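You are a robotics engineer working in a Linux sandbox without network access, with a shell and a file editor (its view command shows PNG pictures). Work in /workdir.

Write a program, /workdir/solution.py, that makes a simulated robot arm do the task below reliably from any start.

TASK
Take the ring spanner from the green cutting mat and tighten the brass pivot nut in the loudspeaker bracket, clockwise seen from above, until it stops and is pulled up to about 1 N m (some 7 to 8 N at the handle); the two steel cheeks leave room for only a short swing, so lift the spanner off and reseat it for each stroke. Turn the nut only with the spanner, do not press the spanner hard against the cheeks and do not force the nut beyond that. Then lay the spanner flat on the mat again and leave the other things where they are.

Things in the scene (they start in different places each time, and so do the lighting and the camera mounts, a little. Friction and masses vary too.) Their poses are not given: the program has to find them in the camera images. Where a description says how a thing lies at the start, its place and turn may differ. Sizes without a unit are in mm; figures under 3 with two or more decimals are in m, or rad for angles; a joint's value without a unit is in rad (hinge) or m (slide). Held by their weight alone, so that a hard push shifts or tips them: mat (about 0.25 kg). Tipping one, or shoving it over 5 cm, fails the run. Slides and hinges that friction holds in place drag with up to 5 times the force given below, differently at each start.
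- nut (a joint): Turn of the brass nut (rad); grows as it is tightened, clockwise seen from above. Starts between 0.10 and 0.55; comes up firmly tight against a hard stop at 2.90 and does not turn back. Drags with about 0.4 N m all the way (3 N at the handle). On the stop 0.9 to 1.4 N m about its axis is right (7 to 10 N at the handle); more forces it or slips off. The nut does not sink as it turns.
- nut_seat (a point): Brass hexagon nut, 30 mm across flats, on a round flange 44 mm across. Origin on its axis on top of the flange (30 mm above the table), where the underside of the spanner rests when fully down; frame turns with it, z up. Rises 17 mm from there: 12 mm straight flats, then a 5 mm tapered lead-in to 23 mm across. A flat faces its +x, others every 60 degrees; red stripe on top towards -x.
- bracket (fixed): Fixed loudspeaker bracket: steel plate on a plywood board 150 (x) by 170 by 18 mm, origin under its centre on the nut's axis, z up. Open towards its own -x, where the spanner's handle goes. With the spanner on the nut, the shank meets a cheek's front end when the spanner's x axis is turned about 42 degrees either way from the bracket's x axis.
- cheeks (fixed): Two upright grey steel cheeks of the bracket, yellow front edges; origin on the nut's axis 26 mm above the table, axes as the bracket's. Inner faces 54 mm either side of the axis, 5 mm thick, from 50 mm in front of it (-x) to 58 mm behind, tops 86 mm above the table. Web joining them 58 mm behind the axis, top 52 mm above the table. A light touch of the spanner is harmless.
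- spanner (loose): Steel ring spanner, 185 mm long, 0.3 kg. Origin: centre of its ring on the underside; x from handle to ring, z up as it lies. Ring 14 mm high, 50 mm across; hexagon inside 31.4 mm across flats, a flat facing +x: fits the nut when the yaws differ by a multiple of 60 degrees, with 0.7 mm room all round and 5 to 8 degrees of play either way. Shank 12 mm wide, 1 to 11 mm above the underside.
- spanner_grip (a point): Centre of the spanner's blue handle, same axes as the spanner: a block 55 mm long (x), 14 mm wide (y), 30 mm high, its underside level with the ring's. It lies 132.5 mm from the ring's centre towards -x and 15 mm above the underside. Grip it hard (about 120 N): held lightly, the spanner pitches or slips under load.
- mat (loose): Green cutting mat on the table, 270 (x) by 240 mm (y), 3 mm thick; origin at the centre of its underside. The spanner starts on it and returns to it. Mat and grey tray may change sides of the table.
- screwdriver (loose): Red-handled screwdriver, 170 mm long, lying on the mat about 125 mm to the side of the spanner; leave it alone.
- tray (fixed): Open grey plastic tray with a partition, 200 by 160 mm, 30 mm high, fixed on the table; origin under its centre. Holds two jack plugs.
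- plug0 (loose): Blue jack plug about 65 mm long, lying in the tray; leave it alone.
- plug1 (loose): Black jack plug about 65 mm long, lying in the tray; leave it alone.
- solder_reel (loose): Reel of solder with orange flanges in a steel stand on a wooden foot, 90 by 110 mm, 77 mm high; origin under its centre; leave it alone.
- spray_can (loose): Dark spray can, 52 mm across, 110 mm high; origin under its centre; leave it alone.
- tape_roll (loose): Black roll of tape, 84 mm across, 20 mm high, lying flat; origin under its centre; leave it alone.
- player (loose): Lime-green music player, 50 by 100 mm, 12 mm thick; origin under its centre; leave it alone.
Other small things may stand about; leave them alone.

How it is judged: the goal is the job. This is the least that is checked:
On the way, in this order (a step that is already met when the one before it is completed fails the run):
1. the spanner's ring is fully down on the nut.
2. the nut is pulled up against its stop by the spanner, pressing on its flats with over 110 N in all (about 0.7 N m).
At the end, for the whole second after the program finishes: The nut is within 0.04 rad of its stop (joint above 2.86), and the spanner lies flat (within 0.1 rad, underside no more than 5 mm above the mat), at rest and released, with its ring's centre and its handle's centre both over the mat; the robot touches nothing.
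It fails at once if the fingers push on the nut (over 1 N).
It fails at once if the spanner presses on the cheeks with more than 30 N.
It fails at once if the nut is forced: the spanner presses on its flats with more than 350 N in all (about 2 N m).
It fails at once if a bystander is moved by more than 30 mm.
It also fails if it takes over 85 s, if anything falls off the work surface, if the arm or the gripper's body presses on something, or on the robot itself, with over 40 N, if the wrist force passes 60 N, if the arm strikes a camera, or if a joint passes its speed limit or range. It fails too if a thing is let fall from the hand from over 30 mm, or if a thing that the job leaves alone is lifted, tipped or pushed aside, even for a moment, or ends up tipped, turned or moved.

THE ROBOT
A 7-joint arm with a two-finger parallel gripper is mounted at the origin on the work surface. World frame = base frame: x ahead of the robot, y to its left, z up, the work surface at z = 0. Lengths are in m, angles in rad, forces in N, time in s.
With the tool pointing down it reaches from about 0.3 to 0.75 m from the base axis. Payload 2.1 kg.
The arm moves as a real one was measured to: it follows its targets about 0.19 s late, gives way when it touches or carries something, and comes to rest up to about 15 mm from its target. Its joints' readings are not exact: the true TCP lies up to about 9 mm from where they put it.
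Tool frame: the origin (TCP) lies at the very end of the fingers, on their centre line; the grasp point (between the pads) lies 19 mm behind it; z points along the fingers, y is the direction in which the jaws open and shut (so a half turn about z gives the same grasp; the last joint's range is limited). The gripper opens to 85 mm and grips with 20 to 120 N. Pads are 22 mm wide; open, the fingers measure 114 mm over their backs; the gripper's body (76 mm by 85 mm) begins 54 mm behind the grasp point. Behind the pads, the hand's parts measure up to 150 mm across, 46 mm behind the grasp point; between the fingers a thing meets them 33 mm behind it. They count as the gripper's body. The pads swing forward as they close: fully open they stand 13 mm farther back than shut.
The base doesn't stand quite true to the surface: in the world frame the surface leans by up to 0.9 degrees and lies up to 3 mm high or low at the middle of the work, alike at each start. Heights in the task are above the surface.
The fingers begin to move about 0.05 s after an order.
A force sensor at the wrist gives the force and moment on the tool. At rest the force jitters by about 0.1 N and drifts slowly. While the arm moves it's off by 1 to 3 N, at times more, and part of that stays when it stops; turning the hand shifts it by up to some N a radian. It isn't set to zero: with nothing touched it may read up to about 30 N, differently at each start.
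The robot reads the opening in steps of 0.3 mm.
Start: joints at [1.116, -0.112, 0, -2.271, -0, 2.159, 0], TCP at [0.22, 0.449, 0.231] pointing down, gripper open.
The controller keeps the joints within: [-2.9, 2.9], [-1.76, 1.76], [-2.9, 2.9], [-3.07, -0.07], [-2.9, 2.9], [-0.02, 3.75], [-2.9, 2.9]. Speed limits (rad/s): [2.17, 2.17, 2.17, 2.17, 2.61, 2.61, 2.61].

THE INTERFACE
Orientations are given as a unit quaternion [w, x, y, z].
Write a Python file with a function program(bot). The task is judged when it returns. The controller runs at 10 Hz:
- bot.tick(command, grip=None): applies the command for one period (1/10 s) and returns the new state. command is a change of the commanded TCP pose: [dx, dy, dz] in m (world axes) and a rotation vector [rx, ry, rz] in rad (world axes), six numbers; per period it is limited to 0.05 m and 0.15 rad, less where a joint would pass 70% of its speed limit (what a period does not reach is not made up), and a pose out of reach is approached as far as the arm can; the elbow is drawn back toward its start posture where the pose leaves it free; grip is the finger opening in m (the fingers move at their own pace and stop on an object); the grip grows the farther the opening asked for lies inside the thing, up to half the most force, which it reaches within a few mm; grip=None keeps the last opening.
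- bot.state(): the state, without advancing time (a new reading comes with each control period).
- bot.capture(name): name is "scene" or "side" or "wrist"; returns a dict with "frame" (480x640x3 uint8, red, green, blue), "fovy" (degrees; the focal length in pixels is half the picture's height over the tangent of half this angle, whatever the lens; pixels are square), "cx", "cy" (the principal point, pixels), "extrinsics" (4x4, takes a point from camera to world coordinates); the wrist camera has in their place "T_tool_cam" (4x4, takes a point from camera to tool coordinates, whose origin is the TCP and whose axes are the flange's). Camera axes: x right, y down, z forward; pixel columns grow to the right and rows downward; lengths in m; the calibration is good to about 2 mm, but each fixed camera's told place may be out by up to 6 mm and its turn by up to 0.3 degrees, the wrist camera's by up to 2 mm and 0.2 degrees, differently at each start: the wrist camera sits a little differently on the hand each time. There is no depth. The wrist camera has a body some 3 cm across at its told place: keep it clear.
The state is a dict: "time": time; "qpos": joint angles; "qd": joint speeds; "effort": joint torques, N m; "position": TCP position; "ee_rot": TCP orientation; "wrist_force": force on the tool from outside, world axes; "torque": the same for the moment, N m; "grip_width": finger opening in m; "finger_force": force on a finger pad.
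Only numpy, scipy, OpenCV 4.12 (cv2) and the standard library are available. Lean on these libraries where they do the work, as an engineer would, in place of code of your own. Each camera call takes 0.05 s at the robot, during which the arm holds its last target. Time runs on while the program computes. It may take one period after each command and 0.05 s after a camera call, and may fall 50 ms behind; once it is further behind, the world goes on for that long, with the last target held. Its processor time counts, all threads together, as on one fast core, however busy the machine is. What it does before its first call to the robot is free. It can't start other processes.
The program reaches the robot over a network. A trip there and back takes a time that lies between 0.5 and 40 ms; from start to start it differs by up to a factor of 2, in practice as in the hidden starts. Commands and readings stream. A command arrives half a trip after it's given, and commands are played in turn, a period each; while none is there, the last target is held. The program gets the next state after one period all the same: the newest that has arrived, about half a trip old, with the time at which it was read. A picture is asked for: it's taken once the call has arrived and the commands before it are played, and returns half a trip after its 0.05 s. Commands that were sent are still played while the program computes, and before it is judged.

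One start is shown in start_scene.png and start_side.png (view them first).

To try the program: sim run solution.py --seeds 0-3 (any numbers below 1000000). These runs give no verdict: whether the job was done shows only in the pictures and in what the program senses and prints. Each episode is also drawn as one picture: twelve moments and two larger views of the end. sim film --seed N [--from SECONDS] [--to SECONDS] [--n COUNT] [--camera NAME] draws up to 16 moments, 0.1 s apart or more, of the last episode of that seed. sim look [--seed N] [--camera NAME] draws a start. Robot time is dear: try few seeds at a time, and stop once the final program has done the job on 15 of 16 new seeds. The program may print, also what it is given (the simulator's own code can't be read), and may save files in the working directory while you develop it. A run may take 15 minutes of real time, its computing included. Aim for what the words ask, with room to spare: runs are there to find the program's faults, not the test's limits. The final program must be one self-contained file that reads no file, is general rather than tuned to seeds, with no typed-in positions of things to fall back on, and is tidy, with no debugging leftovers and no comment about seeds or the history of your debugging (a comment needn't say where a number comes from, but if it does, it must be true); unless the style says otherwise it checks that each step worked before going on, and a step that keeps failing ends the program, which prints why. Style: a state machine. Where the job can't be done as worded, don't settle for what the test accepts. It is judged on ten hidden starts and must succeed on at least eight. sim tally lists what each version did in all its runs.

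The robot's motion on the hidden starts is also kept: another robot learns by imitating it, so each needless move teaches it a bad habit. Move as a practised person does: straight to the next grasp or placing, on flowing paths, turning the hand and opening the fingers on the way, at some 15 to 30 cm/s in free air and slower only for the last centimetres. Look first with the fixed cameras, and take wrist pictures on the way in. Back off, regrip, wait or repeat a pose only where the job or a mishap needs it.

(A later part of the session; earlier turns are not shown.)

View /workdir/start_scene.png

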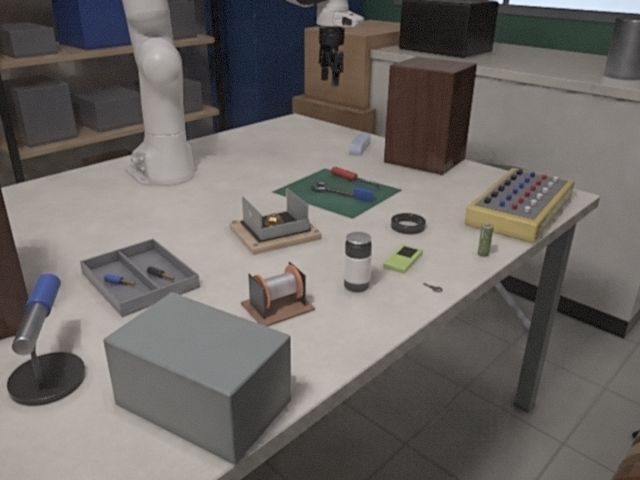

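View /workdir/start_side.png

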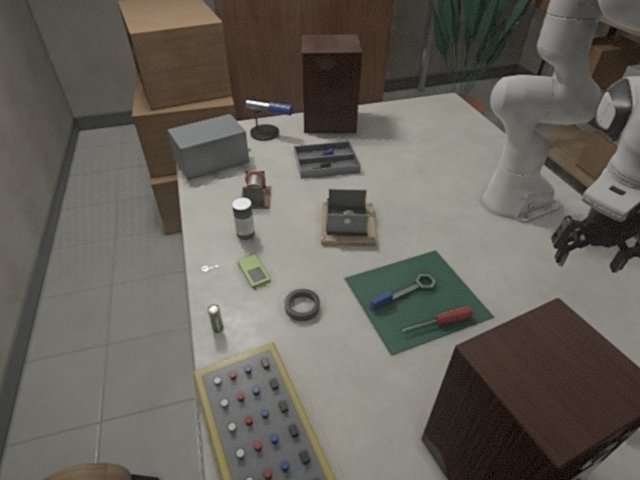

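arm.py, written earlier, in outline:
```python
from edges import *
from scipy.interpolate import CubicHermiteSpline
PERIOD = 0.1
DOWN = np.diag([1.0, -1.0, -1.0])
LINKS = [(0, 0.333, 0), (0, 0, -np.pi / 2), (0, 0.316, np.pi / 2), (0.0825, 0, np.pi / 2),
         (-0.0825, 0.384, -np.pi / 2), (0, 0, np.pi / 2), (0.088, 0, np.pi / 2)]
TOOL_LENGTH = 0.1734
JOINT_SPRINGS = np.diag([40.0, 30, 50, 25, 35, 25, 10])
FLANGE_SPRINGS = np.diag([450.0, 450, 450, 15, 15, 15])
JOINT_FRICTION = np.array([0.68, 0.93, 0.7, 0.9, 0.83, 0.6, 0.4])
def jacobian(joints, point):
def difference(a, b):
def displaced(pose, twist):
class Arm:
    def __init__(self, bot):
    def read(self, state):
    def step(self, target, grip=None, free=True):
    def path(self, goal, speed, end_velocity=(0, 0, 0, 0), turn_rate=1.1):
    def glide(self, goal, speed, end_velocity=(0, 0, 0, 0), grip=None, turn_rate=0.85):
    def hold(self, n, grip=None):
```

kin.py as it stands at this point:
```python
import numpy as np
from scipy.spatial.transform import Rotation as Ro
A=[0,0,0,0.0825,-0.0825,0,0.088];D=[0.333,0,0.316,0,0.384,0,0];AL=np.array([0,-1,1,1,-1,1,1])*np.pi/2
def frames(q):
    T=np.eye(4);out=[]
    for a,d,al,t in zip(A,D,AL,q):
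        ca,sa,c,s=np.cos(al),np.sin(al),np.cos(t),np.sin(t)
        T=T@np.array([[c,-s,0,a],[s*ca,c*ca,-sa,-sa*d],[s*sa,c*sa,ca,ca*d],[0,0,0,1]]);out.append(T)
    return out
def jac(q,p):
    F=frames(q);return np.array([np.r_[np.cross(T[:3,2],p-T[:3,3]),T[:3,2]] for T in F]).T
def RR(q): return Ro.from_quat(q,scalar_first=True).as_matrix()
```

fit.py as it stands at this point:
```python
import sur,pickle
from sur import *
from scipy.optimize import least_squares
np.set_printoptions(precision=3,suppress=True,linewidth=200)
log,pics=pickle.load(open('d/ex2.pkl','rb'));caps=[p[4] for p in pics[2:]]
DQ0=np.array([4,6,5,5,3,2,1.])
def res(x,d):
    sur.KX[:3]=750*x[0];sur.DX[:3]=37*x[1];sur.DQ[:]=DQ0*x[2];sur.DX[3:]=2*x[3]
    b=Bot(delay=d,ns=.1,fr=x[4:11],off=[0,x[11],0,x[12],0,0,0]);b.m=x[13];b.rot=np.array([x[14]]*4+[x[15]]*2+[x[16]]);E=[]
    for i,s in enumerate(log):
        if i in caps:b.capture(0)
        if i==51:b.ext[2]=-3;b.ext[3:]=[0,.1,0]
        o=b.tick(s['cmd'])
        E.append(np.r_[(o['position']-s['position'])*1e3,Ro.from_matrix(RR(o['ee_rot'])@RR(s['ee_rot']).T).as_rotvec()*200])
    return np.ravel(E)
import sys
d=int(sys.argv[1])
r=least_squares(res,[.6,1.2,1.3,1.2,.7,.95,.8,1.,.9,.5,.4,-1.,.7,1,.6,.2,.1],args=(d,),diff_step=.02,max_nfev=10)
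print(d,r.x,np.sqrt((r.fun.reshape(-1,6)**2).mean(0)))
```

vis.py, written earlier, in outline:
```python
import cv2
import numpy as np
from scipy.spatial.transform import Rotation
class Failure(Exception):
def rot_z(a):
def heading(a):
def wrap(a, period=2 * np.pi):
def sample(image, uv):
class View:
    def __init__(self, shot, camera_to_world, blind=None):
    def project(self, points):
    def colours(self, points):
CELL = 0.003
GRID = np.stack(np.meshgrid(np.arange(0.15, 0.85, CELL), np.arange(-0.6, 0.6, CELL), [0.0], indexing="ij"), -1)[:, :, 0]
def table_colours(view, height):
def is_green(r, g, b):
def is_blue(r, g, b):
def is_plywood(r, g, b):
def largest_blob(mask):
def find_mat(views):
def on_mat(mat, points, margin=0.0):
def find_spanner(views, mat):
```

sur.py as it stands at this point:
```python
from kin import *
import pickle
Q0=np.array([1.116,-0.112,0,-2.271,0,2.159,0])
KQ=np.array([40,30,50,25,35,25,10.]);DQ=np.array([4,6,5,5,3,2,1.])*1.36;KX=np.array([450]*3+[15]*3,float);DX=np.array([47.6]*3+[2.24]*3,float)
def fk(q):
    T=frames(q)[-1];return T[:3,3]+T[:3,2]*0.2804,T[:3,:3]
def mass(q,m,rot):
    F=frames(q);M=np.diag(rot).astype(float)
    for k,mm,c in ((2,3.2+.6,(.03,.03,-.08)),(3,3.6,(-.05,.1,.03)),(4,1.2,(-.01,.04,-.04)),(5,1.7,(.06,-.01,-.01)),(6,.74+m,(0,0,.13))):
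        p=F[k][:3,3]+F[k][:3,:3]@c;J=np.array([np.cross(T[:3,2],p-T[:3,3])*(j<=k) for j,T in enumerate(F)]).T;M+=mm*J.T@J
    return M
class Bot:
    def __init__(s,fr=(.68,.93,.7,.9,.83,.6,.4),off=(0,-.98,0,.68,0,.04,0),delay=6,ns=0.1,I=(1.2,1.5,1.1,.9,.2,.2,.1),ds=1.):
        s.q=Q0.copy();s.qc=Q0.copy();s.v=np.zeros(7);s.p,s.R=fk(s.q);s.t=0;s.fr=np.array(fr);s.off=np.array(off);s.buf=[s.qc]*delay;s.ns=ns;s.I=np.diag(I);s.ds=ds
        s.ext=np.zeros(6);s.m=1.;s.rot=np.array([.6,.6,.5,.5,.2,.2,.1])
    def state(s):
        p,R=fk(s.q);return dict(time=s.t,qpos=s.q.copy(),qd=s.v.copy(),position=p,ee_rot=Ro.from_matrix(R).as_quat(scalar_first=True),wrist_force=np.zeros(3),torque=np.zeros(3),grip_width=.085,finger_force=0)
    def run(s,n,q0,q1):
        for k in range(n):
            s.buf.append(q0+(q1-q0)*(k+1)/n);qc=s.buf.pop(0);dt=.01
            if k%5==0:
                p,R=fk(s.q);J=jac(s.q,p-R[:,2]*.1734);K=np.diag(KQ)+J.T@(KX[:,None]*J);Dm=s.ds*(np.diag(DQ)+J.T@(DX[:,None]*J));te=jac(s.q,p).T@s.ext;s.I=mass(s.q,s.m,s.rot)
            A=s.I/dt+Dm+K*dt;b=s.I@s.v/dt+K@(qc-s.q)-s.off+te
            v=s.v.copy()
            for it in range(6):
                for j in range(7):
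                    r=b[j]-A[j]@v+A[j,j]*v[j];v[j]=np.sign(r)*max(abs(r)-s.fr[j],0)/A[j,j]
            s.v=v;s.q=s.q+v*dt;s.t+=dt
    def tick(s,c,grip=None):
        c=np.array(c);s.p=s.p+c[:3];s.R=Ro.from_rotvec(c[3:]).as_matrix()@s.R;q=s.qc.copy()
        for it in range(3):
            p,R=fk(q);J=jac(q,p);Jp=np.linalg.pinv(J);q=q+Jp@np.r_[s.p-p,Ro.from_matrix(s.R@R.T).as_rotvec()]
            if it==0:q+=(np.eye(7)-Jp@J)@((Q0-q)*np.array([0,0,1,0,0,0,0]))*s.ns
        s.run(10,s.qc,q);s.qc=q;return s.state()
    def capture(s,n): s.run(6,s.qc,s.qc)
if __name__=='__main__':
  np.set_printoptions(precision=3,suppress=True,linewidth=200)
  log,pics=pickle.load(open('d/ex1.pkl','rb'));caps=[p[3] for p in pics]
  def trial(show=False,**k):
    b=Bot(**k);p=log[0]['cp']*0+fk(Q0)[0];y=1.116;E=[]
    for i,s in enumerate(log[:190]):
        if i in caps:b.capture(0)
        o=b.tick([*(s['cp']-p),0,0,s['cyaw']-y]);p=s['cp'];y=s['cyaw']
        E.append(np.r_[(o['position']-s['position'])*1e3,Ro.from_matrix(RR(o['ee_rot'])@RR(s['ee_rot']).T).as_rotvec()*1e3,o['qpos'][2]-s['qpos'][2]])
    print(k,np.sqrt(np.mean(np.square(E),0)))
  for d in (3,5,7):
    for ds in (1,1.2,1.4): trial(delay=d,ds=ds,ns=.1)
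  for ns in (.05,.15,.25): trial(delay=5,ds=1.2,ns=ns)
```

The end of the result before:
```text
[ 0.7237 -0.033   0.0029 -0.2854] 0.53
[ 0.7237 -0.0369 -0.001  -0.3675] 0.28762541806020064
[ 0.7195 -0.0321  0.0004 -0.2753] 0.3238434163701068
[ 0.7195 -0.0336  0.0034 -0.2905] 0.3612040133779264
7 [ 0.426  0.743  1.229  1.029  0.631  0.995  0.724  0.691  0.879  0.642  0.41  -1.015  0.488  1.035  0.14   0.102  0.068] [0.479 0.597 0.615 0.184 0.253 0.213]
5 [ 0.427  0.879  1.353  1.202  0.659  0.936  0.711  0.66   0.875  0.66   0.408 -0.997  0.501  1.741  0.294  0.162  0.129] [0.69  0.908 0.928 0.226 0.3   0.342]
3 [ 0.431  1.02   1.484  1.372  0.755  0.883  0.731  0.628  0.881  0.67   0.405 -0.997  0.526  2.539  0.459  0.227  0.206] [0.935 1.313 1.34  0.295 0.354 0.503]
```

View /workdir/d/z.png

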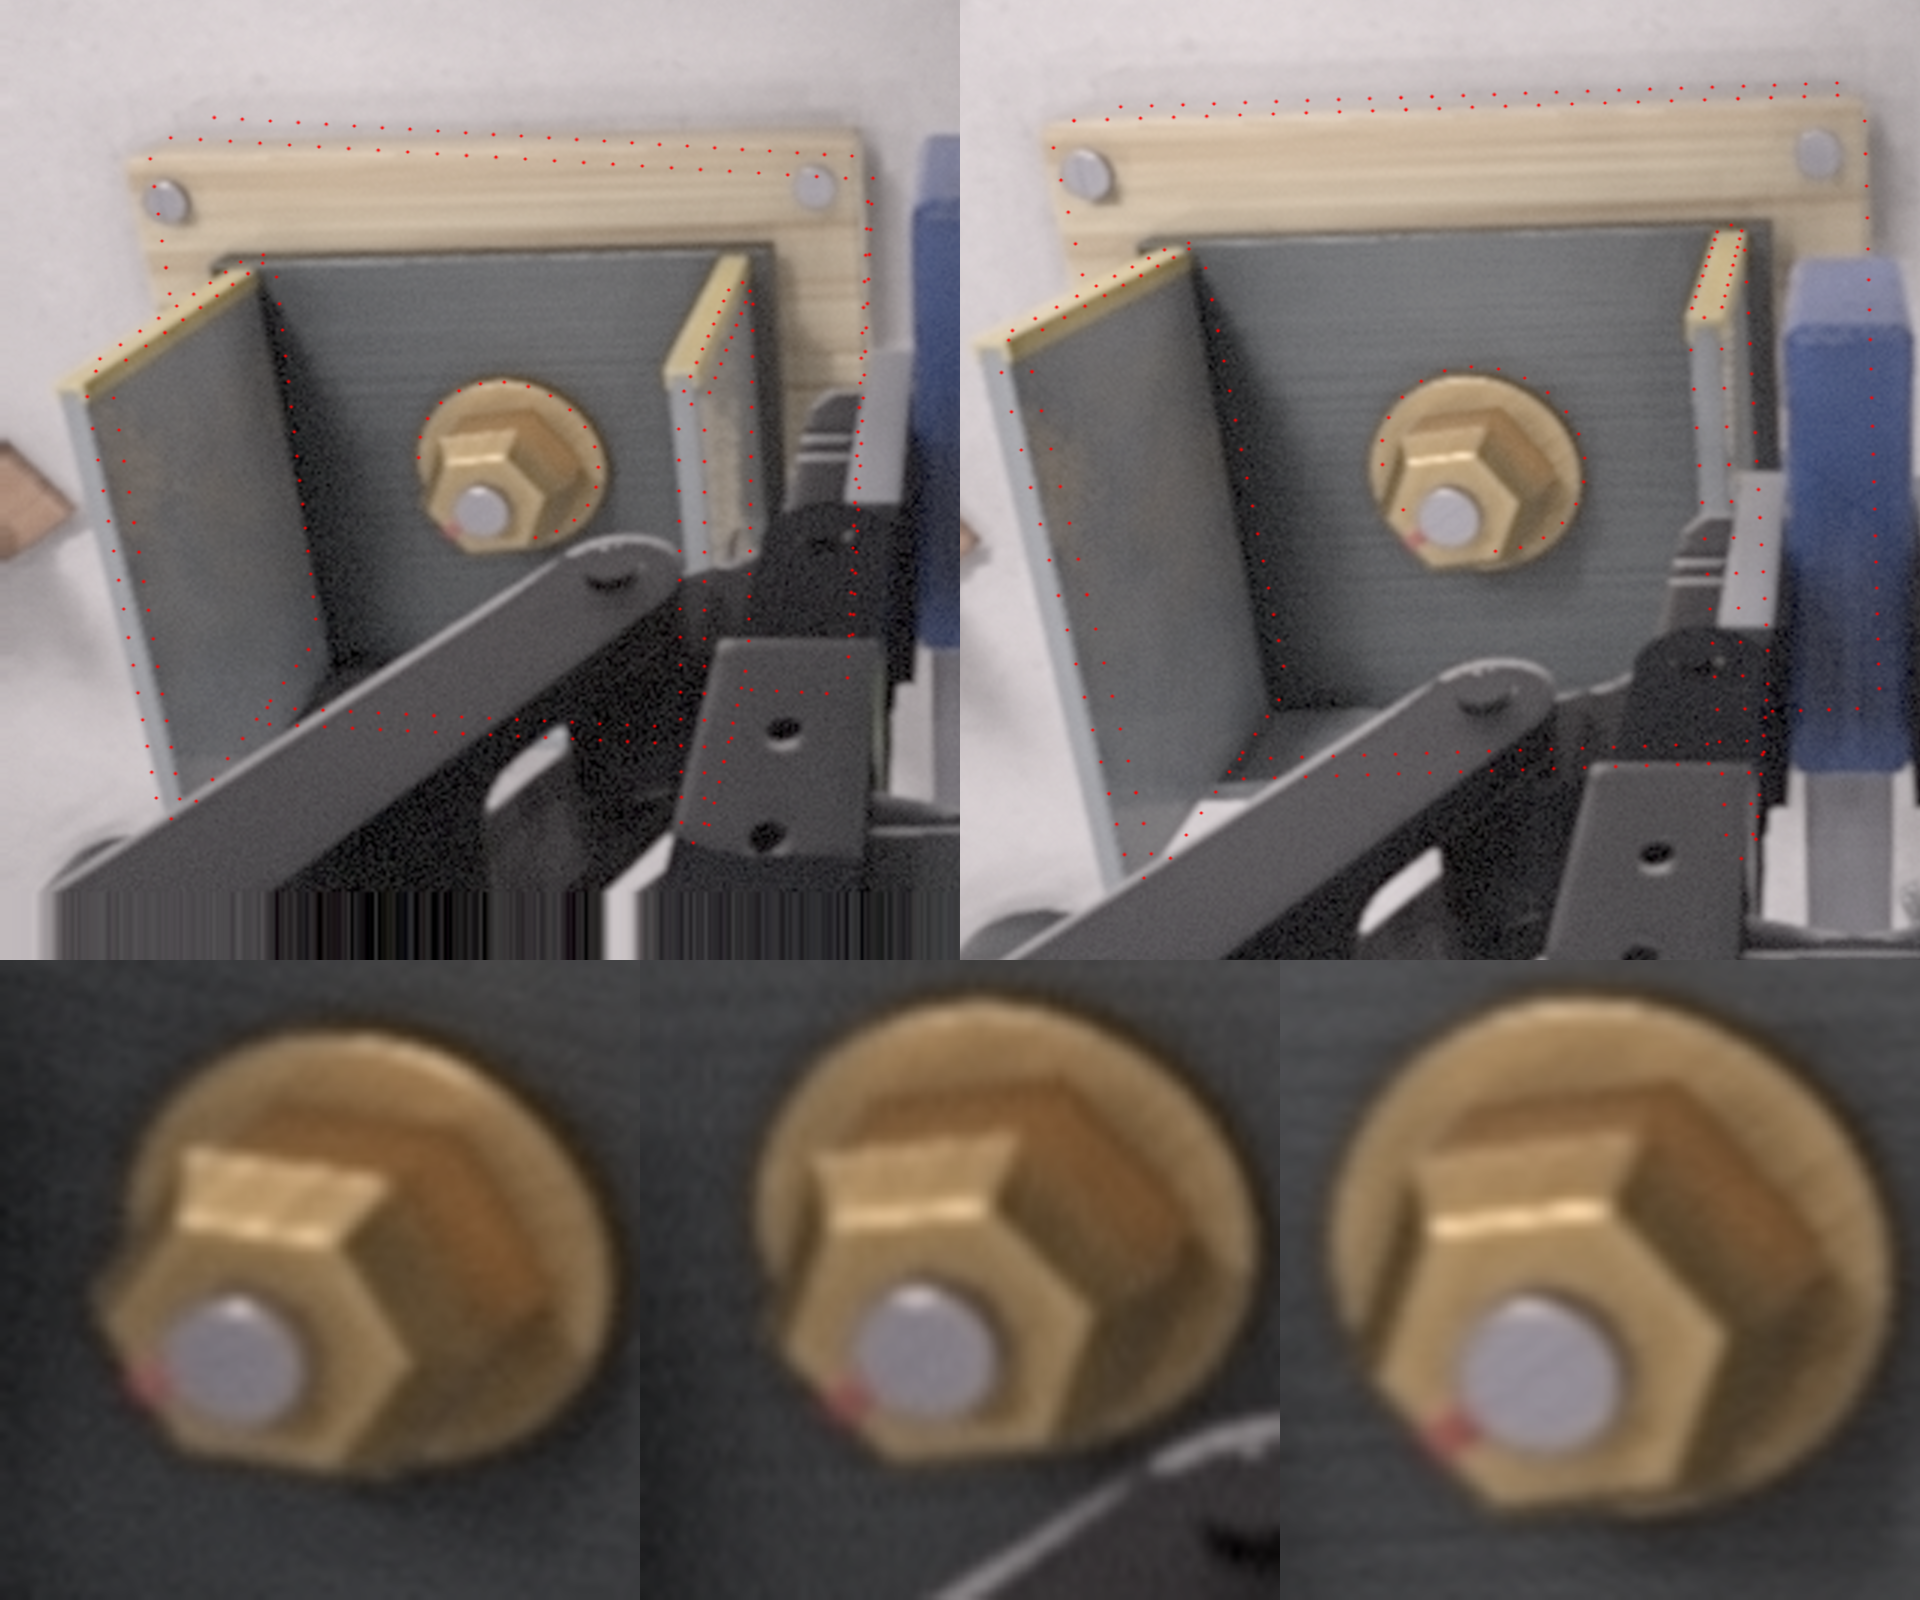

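```bash
cd /workdir; cat >> edges.py <<'E'
def mirrored(left):
    return np.array(left + [(640 - u, v) for u, v in left[::-1]], np.int32)
OPEN_HAND = mirrored([(0, 480), (0, 450), (125, 355), (200, 355), (205, 310), (232, 290), (275, 290), (275, 435)])
HOLDING_HAND = mirrored([(0, 480), (0, 462), (190, 348), (243, 355), (248, 305), (280, 290), (284, 205)])
E
cat > v9.py <<'E'
from arm import *
from kin import RR
import pickle,time
np.set_printoptions(precision=4,suppress=True,linewidth=200)
log,pics=pickle.load(open('d/ex2.pkl','rb'))
out=[];o2=[]
for i in (8,9,10,11):
    _,a,c,b,n,_=pics[i];T=np.eye(4);T[:3,:3]=RR(a['ee_rot']);T[:3,3]=a['position']
    v=View(c,T@c['T_tool_cam'],HOLDING_HAND);p=np.array([0.723,-0.033,0.003,-0.29])
    p=search(BRACKET,[v],p,.004,.03)
    p,q=refine(BRACKET,[v],p,0.003);print(p,q);out.append(draw(v,BRACKET,p,3,160))
    if i>9:
      for z in (.018,.026):
        X,Y=np.meshgrid(np.arange(-.096,.096,.0002),np.arange(.096,-.096,-.0002));P=np.stack([X,Y,X*0+z],-1)@rot_z(p[3]).T+p[:3]
        im=sample(v.frame[:,:,::-1].copy(),v.project(P));im=(255*(im/255.)**.7).astype('u1')
        for k in range(30,960,50): im[k,::4]=im[::4,k]=(0,255,0) if k!=480 else (0,0,255)
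        o2.append(im)
cv2.imwrite('d/z.png',np.vstack([np.hstack(out[1:3]),np.hstack(o2[:2])]))
E
python3 v9.py; for d in 8 9 10; do OMP_NUM_THREADS=1 python3 fit.py $d & done; wait
```

View /workdir/d/z.png

```text
[ 0.724  -0.0328  0.0038 -0.285 ] 0.5632911392405063
[ 0.7209 -0.033   0.0056 -0.2959] 0.5506329113924051
[ 0.7207 -0.034   0.0045 -0.2864] 0.4012738853503185
[ 0.718  -0.0323  0.0051 -0.2759] 0.478494623655914
8 [ 0.428  0.684  1.167  0.944  0.609  1.026  0.716  0.71   0.88   0.635  0.41  -1.031  0.489  0.714  0.074  0.072  0.041] [0.415 0.533 0.56  0.174 0.242 0.173]
9 [ 0.431  0.627  1.104  0.86   0.581  1.058  0.701  0.727  0.873  0.628  0.408 -1.05   0.494  0.422  0.009  0.041  0.016] [0.404 0.562 0.598 0.165 0.241 0.161]
/workdir/sur.py:27: RuntimeWarning: overflow encountered in matmul
  r=b[j]-A[j]@v+A[j,j]*v[j];v[j]=np.sign(r)*max(abs(r)-s.fr[j],0)/A[j,j]
/workdir/sur.py:27: RuntimeWarning: invalid value encountered in matmul
  r=b[j]-A[j]@v+A[j,j]*v[j];v[j]=np.sign(r)*max(abs(r)-s.fr[j],0)/A[j,j]
numpy/linalg/_linalg.py:2431: RuntimeWarning: invalid value encountered in det
  r = _umath_linalg.det(a, signature=signature)
Traceback (most recent call last):
  File "/workdir/fit.py", line 18, in <module>
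    r=least_squares(res,[.6,1.2,1.3,1.2,.7,.95,.8,1.,.9,.5,.4,-1.,.7,1,.6,.2,.1],args=(d,),diff_step=.02,max_nfev=10)
  File "/workdir/fit.py", line 13, in res
    o=b.tick(s['cmd'])
  File "/workdir/sur.py", line 34, in tick
    s.run(10,s.qc,q);s.qc=q;return s.state()
                                   ~~~~~~~^^
  File "/workdir/sur.py", line 17, in state
    p,R=fk(s.q);return dict(time=s.t,qpos=s.q.copy(),qd=s.v.copy(),position=p,ee_rot=Ro.from_matrix(R).as_quat(scalar_first=True),wrist_force=np.zeros(3),torque=np.zeros(3),grip_width=.085,finger_force=0)
                                                                                     ~~~~~~~~~~~~~~^^^
  File "scipy/spatial/transform/_rotation.pyx", line 1159, in scipy.spatial.transform._rotation.Rotation.from_matrix
numpy.linalg.LinAlgError: SVD did not converge
```

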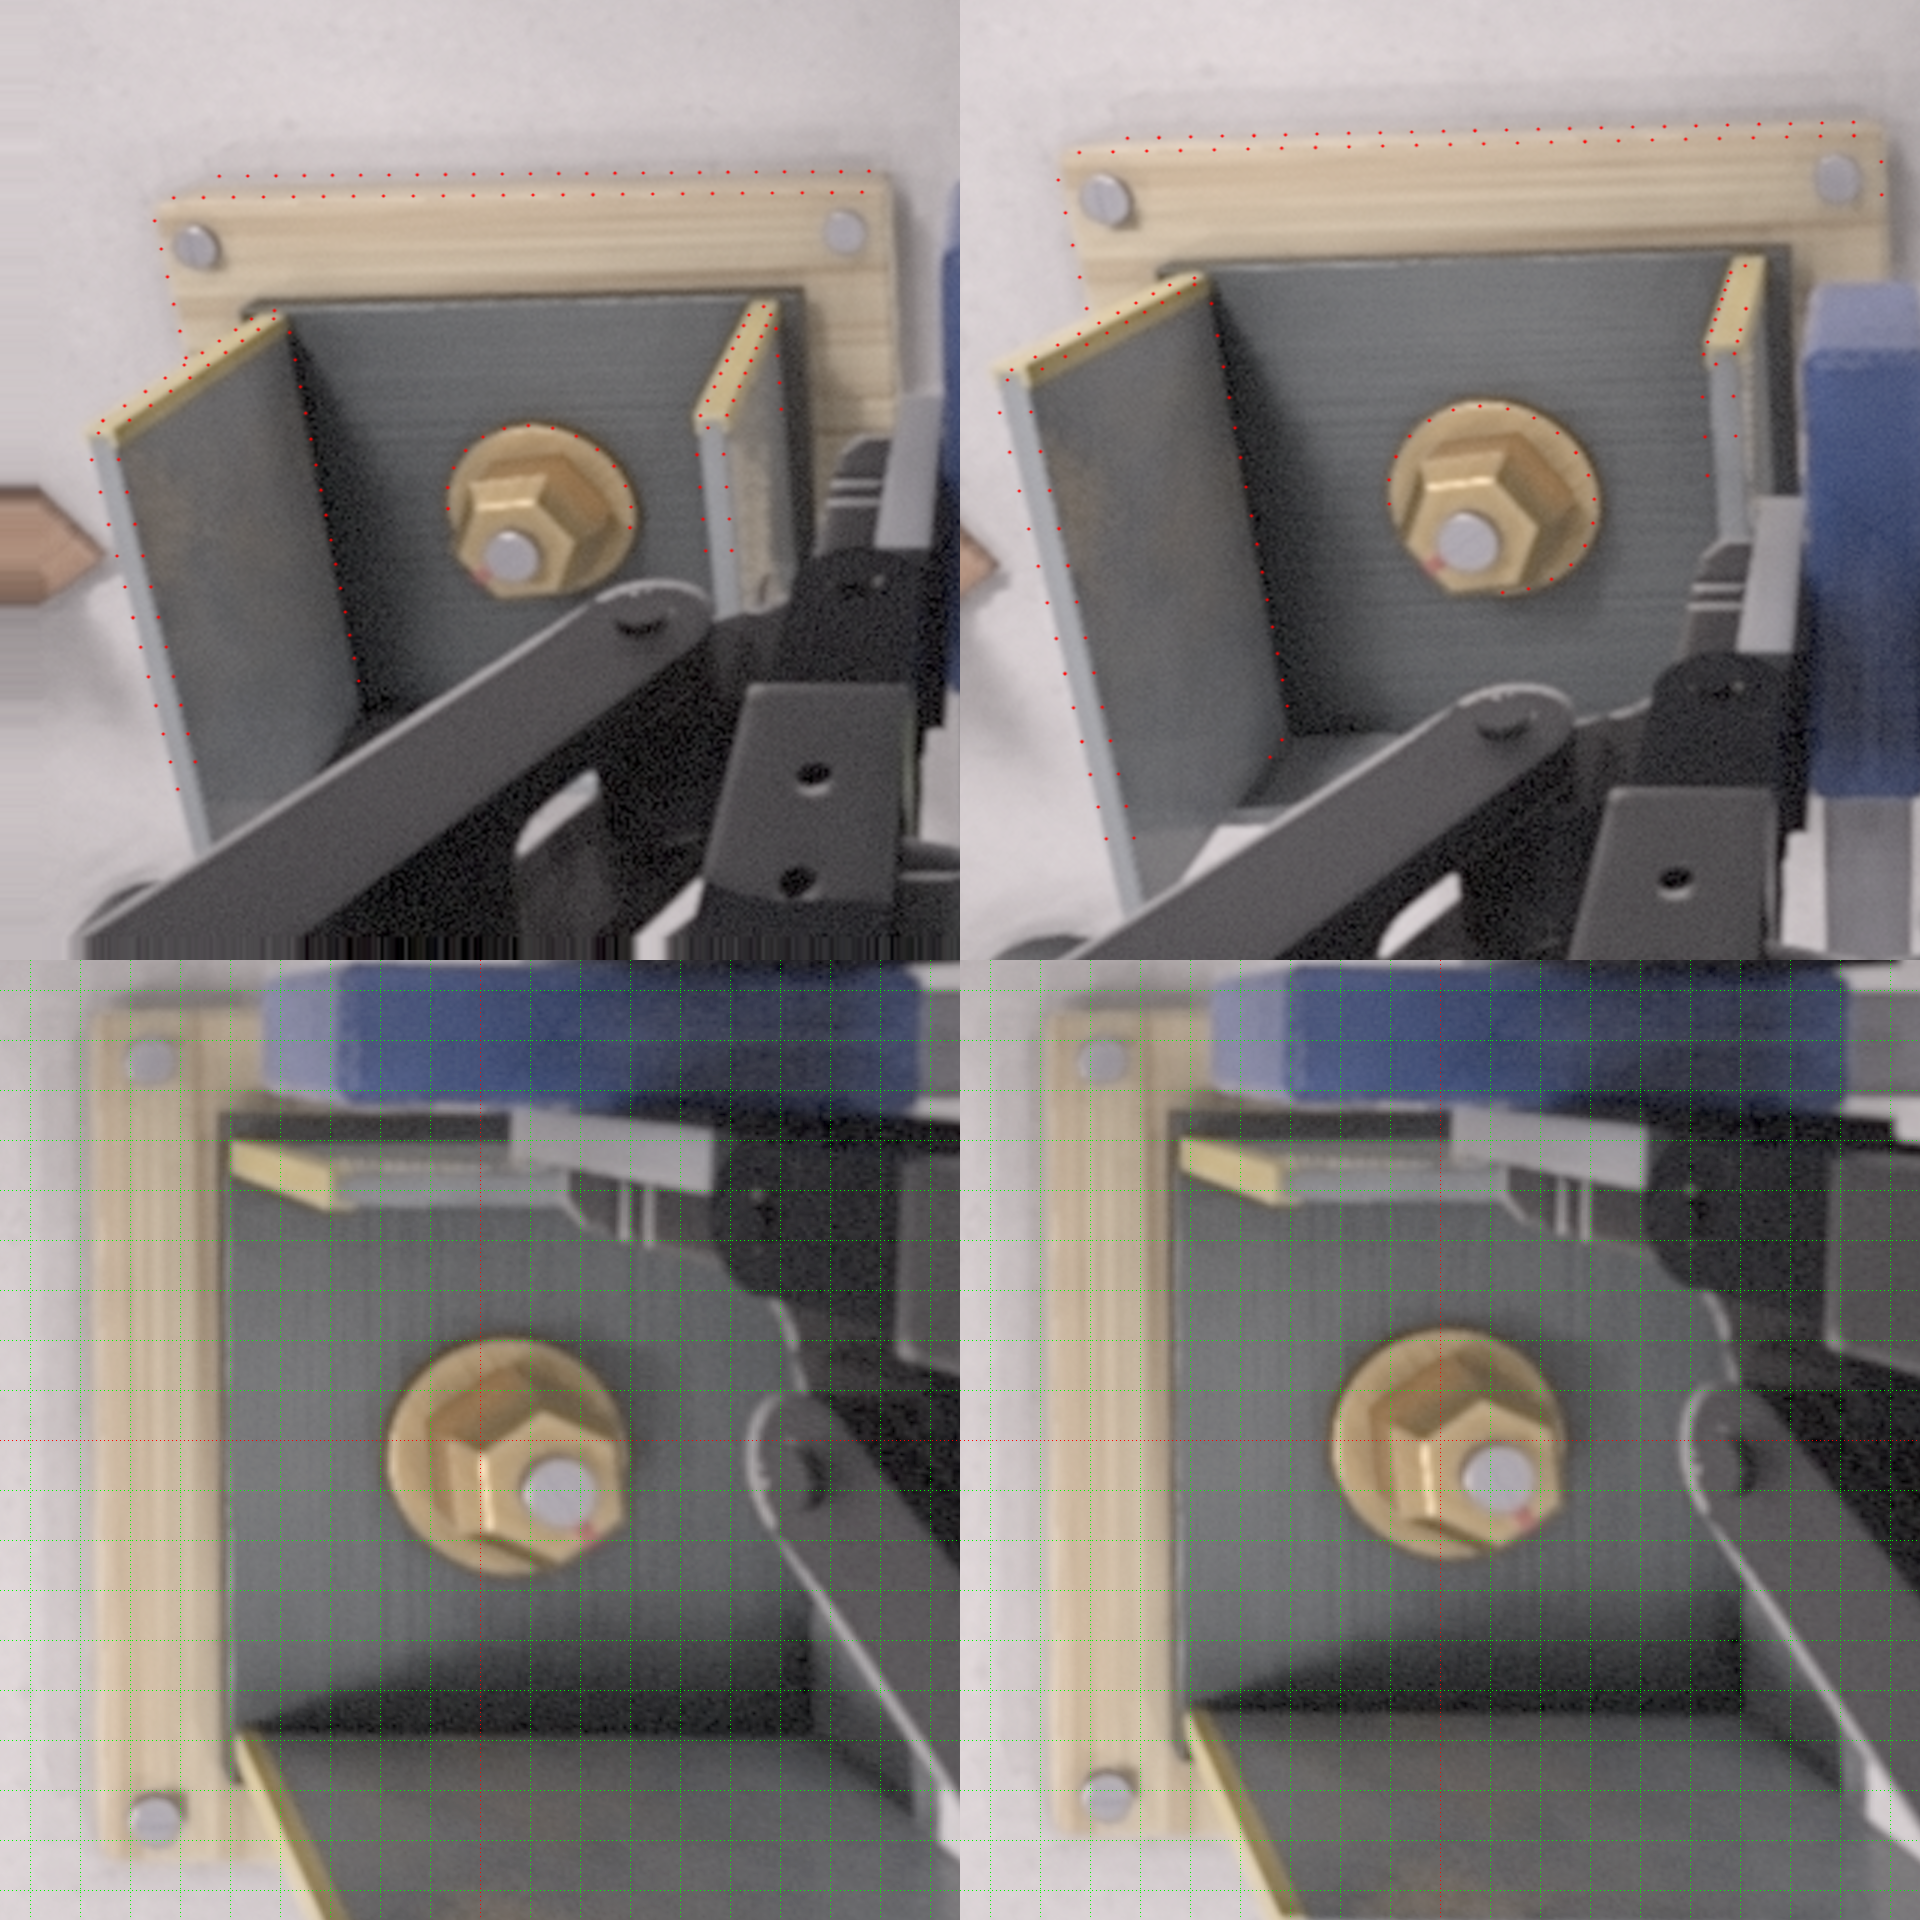

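```bash
cd /workdir; python3 - <<'E'
s=open('/workdir/sur.py').read()
s=s.replace("*1.36","*1.167").replace("[450]*3","[321]*3").replace("[47.6]*3+[2.24]*3","[25.3]*3+[1.89]*3").replace("fr=(.68,.93,.7,.9,.83,.6,.4),off=(0,-.98,0,.68,0,.04,0),delay=6","fr=(.61,1.03,.72,.71,.88,.635,.41),off=(0,-1.03,0,.49,0,0,0),delay=8").replace("s.m=1.;s.rot=np.array([.6,.6,.5,.5,.2,.2,.1])","s.m=.71;s.rot=np.array([.074]*6+[.041])")
open('/workdir/sur.py','w').write(s)
E
cat > ctl.py <<'E'
from sur import *
from multiprocessing import Pool
FR=np.array([.61,1.03,.72,.71,.88,.635,.41])
def down(y): return Ro.from_euler('z',y).as_matrix()@np.diag([1,-1,-1])
def diff(a,b): return np.r_[a[0]-b[0],Ro.from_matrix(a[1]@b[1].T).as_rotvec()]
def add(a,d): return a[0]+d[:3],Ro.from_rotvec(d[3:]).as_matrix()@a[1]
def trial(c=.8,dl=.004,ke=.5,ki=.15,a=.46,m=.15,kp=0,h=.008,frs=1,delay=8,show=False,ext=-3):
    b=Bot(fr=FR*frs,delay=delay);s=b.state();ref=cmd=lag=prev=(s['position'],RR(s['ee_rot']));z=np.zeros(7);bias=np.zeros(6);out=[]
    def step(new):
        nonlocal s,ref,cmd,lag,z,bias,prev
        pose=(s['position'],RR(s['ee_rot']));J=jac(s['qpos'],pose[0]);Jf=jac(s['qpos'],pose[0]-pose[1][:,2]*.1734);Jp=np.linalg.pinv(J)
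        K=np.diag(KQ)+Jf.T@(KX[:,None]*Jf)
        e=diff(lag,pose);mv=diff(new,ref)
        z=np.clip(z+Jp@(mv+ke*e)/dl,-1,1)
        sp=np.linalg.norm(diff(ref,lag)*[1,1,1,.15,.15,.15])
        bias+=ki*e/(1+(sp/h)**2)
        u=add(new,J@np.linalg.solve(K,c*FR*z+[0,-1.03,0,.49,0,0,0]-J.T@b.ext)+bias+kp*e)
        s=b.tick(diff(u,cmd));cmd=u
        lag=add(lag,a*diff(add(ref,mv*m),lag));ref=new
    def move(n,y,T,hold=7):
        n0=ref[0]+ref[1][:,0]*.125;y0=np.arctan2(ref[1][1,0],ref[1][0,0]);N=int(T*10);E=[]
        for i in range(1,N+hold+1):
            u=min(i/N,1);u=u*u*(3-2*u);R=down(y0+(y-y0)*u);step((n0+(np.array(n)-n0)*u-R[:,0]*.125,R))
            R=RR(s['ee_rot']);r=s['position']+R[:,0]*.125-(lag[0]+lag[1][:,0]*.125);E.append(np.r_[r*1e3,diff((r,R),lag)[3:]*1e3])
            if show:print(i,E[-1],z)
        E=np.array(E);out.append(np.r_[np.linalg.norm(E[N+2,:2]),np.linalg.norm(E[-1,:2]),np.abs(E[N+2:,2]).max(),np.linalg.norm(E[-1,3:]),np.linalg.norm(E[:,:2],axis=1).max()*(T<2)])
    move([.55,.25,.15],.4,2.2);move([.55,.25,.02],.4,1.2);b.ext[2]=ext;move([.7,0.08,.15],-.1,2.2);move([.6,0,.06],-.3,1.5);move([.6,0,.03],-.3,1.);move([.6,0,.055],-.3,.6);move([.6,0,.055],.6,1.4);move([.6,0,.03],.6,1.)
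    move([.602,0.002,.03],.6,.3)
    return np.array(out)
N=['c','dl','ke','ki','a','m','kp','h']
def cost(x):
    k=dict(zip(N,x));return np.mean([np.sqrt((trial(**k,**e)**2).mean(0))@[1,1,.5,.1,.3] for e in (dict(delay=7,frs=.85),dict(delay=11,frs=.9),dict(delay=8,frs=1.15))])
if __name__=='__main__':
  np.set_printoptions(precision=3,suppress=True,linewidth=200)
  rng=np.random.default_rng(0);mu=np.array([.85,.004,.3,.1,.5,.05,.1,.008]);sd=np.array([.1,.0015,.15,.04,.07,.1,.15,.003])
  with Pool(4) as P:
    for g in range(7):
      X=mu+sd*rng.standard_normal((24,8));X[:,1]=X[:,1].clip(.001);X[0]=mu;c=np.array(P.map(cost,X));o=np.argsort(c)[:6];mu=X[o].mean(0);sd=.6*sd+.4*X[o].std(0);print(c[0],c[o[0]],mu,flush=True)
  print(trial(**dict(zip(N,mu))))
E
time OMP_NUM_THREADS=1 python3 ctl.py
cat > v10.py <<'E'
from arm import *
from kin import RR
import pickle
np.set_printoptions(precision=4,suppress=True,linewidth=200)
log,pics=pickle.load(open('d/ex1.pkl','rb'))
for i in (0,1):
  a,c,b,n=pics[i];pa=(a['position'],RR(a['ee_rot']));pb=(b['position'],RR(b['ee_rot']))
  for f in (-.3,0,.3):
    p,R=displaced(pa,f*difference(pb,pa));T=np.eye(4);T[:3,:3]=R;T[:3,3]=p
    v=View(c,T@c['T_tool_cam']);p=np.array([0.585,0.218,0.003,0.244]);p=search(SPANNER,[v],p,.006,.05);print(i,f,refine(SPANNER,[v],p,.003))
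E
python3 v10.py
```

```text
6.09567545958062 5.52192666885151 [0.861 0.004 0.308 0.083 0.51  0.054 0.199 0.009]
5.62302127219036 5.056002592722277 [0.841 0.004 0.397 0.06  0.477 0.031 0.322 0.01 ]
5.050567524107262 4.717440418411279 [0.876 0.004 0.351 0.069 0.491 0.033 0.478 0.009]
4.753236813635755 4.6929504185917 [0.862 0.004 0.326 0.047 0.494 0.007 0.489 0.008]
4.659523062889396 4.497164396157041 [0.829 0.004 0.326 0.033 0.49  0.007 0.499 0.009]
4.635022168893038 4.595980080420015 [ 0.824  0.003  0.318  0.032  0.476 -0.018  0.532  0.008]
4.629843129233103 4.492495738101556 [ 0.811  0.004  0.357  0.024  0.482 -0.077  0.532  0.008]
[[2.371 0.999 0.658 1.495 0.   ]
 [1.328 0.722 2.081 2.307 3.83 ]
 [1.62  0.725 0.848 2.555 0.   ]
 [0.688 0.488 1.251 1.352 3.483]
 [0.836 0.248 0.801 1.064 1.847]
 [2.092 1.014 3.807 0.577 2.11 ]
 [1.314 0.545 0.598 2.021 3.193]
 [0.946 0.501 0.484 1.722 1.481]
 [0.332 0.402 0.534 1.304 1.012]]
0 -0.3 (array([0.593 , 0.2246, 0.0028, 0.2676]), np.float64(0.2851063829787234))
0 0 (array([0.5932, 0.2287, 0.0066, 0.2376]), np.float64(0.8085106382978723))
0 0.3 (array([0.5949, 0.2205, 0.0067, 0.2256]), np.float64(0.7914893617021277))
1 -0.3 (array([0.5846, 0.2317, 0.0033, 0.2567]), np.float64(0.5341880341880342))
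1 0 (array([0.5905, 0.2253, 0.0036, 0.2438]), np.float64(0.8247863247863247))
1 0.3 (array([0.593 , 0.2181, 0.0037, 0.2319]), np.float64(0.8290598290598291))

real	3m48.124s
user	14m3.877s
sys	0m0.174s
```

```bash
cd /workdir; cat > v11.py <<'E'
from vis import *
import pickle
out=[]
for k in range(8):
    d=pickle.load(open(f'd/cap{k}.pkl','rb'))
    V=[View(d[n],np.array(d[n]['extrinsics'])) for n in ('side','scene')]
    row=[]
    for v in V:
        r,g,b=table_colours(v,.018)[:,90:,100:300]
        row.append(np.clip(np.log(g/b)*600,0,255));row.append(np.clip(np.log(r/g)*600,0,255))
    out.append(np.hstack(row))
cv2.imwrite('d/z.png',cv2.applyColorMap(cv2.resize(np.vstack(out).astype('u1'),None,fx=1.6,fy=1.6),cv2.COLORMAP_JET))
E
python3 v11.py
```

View /workdir/d/z.png

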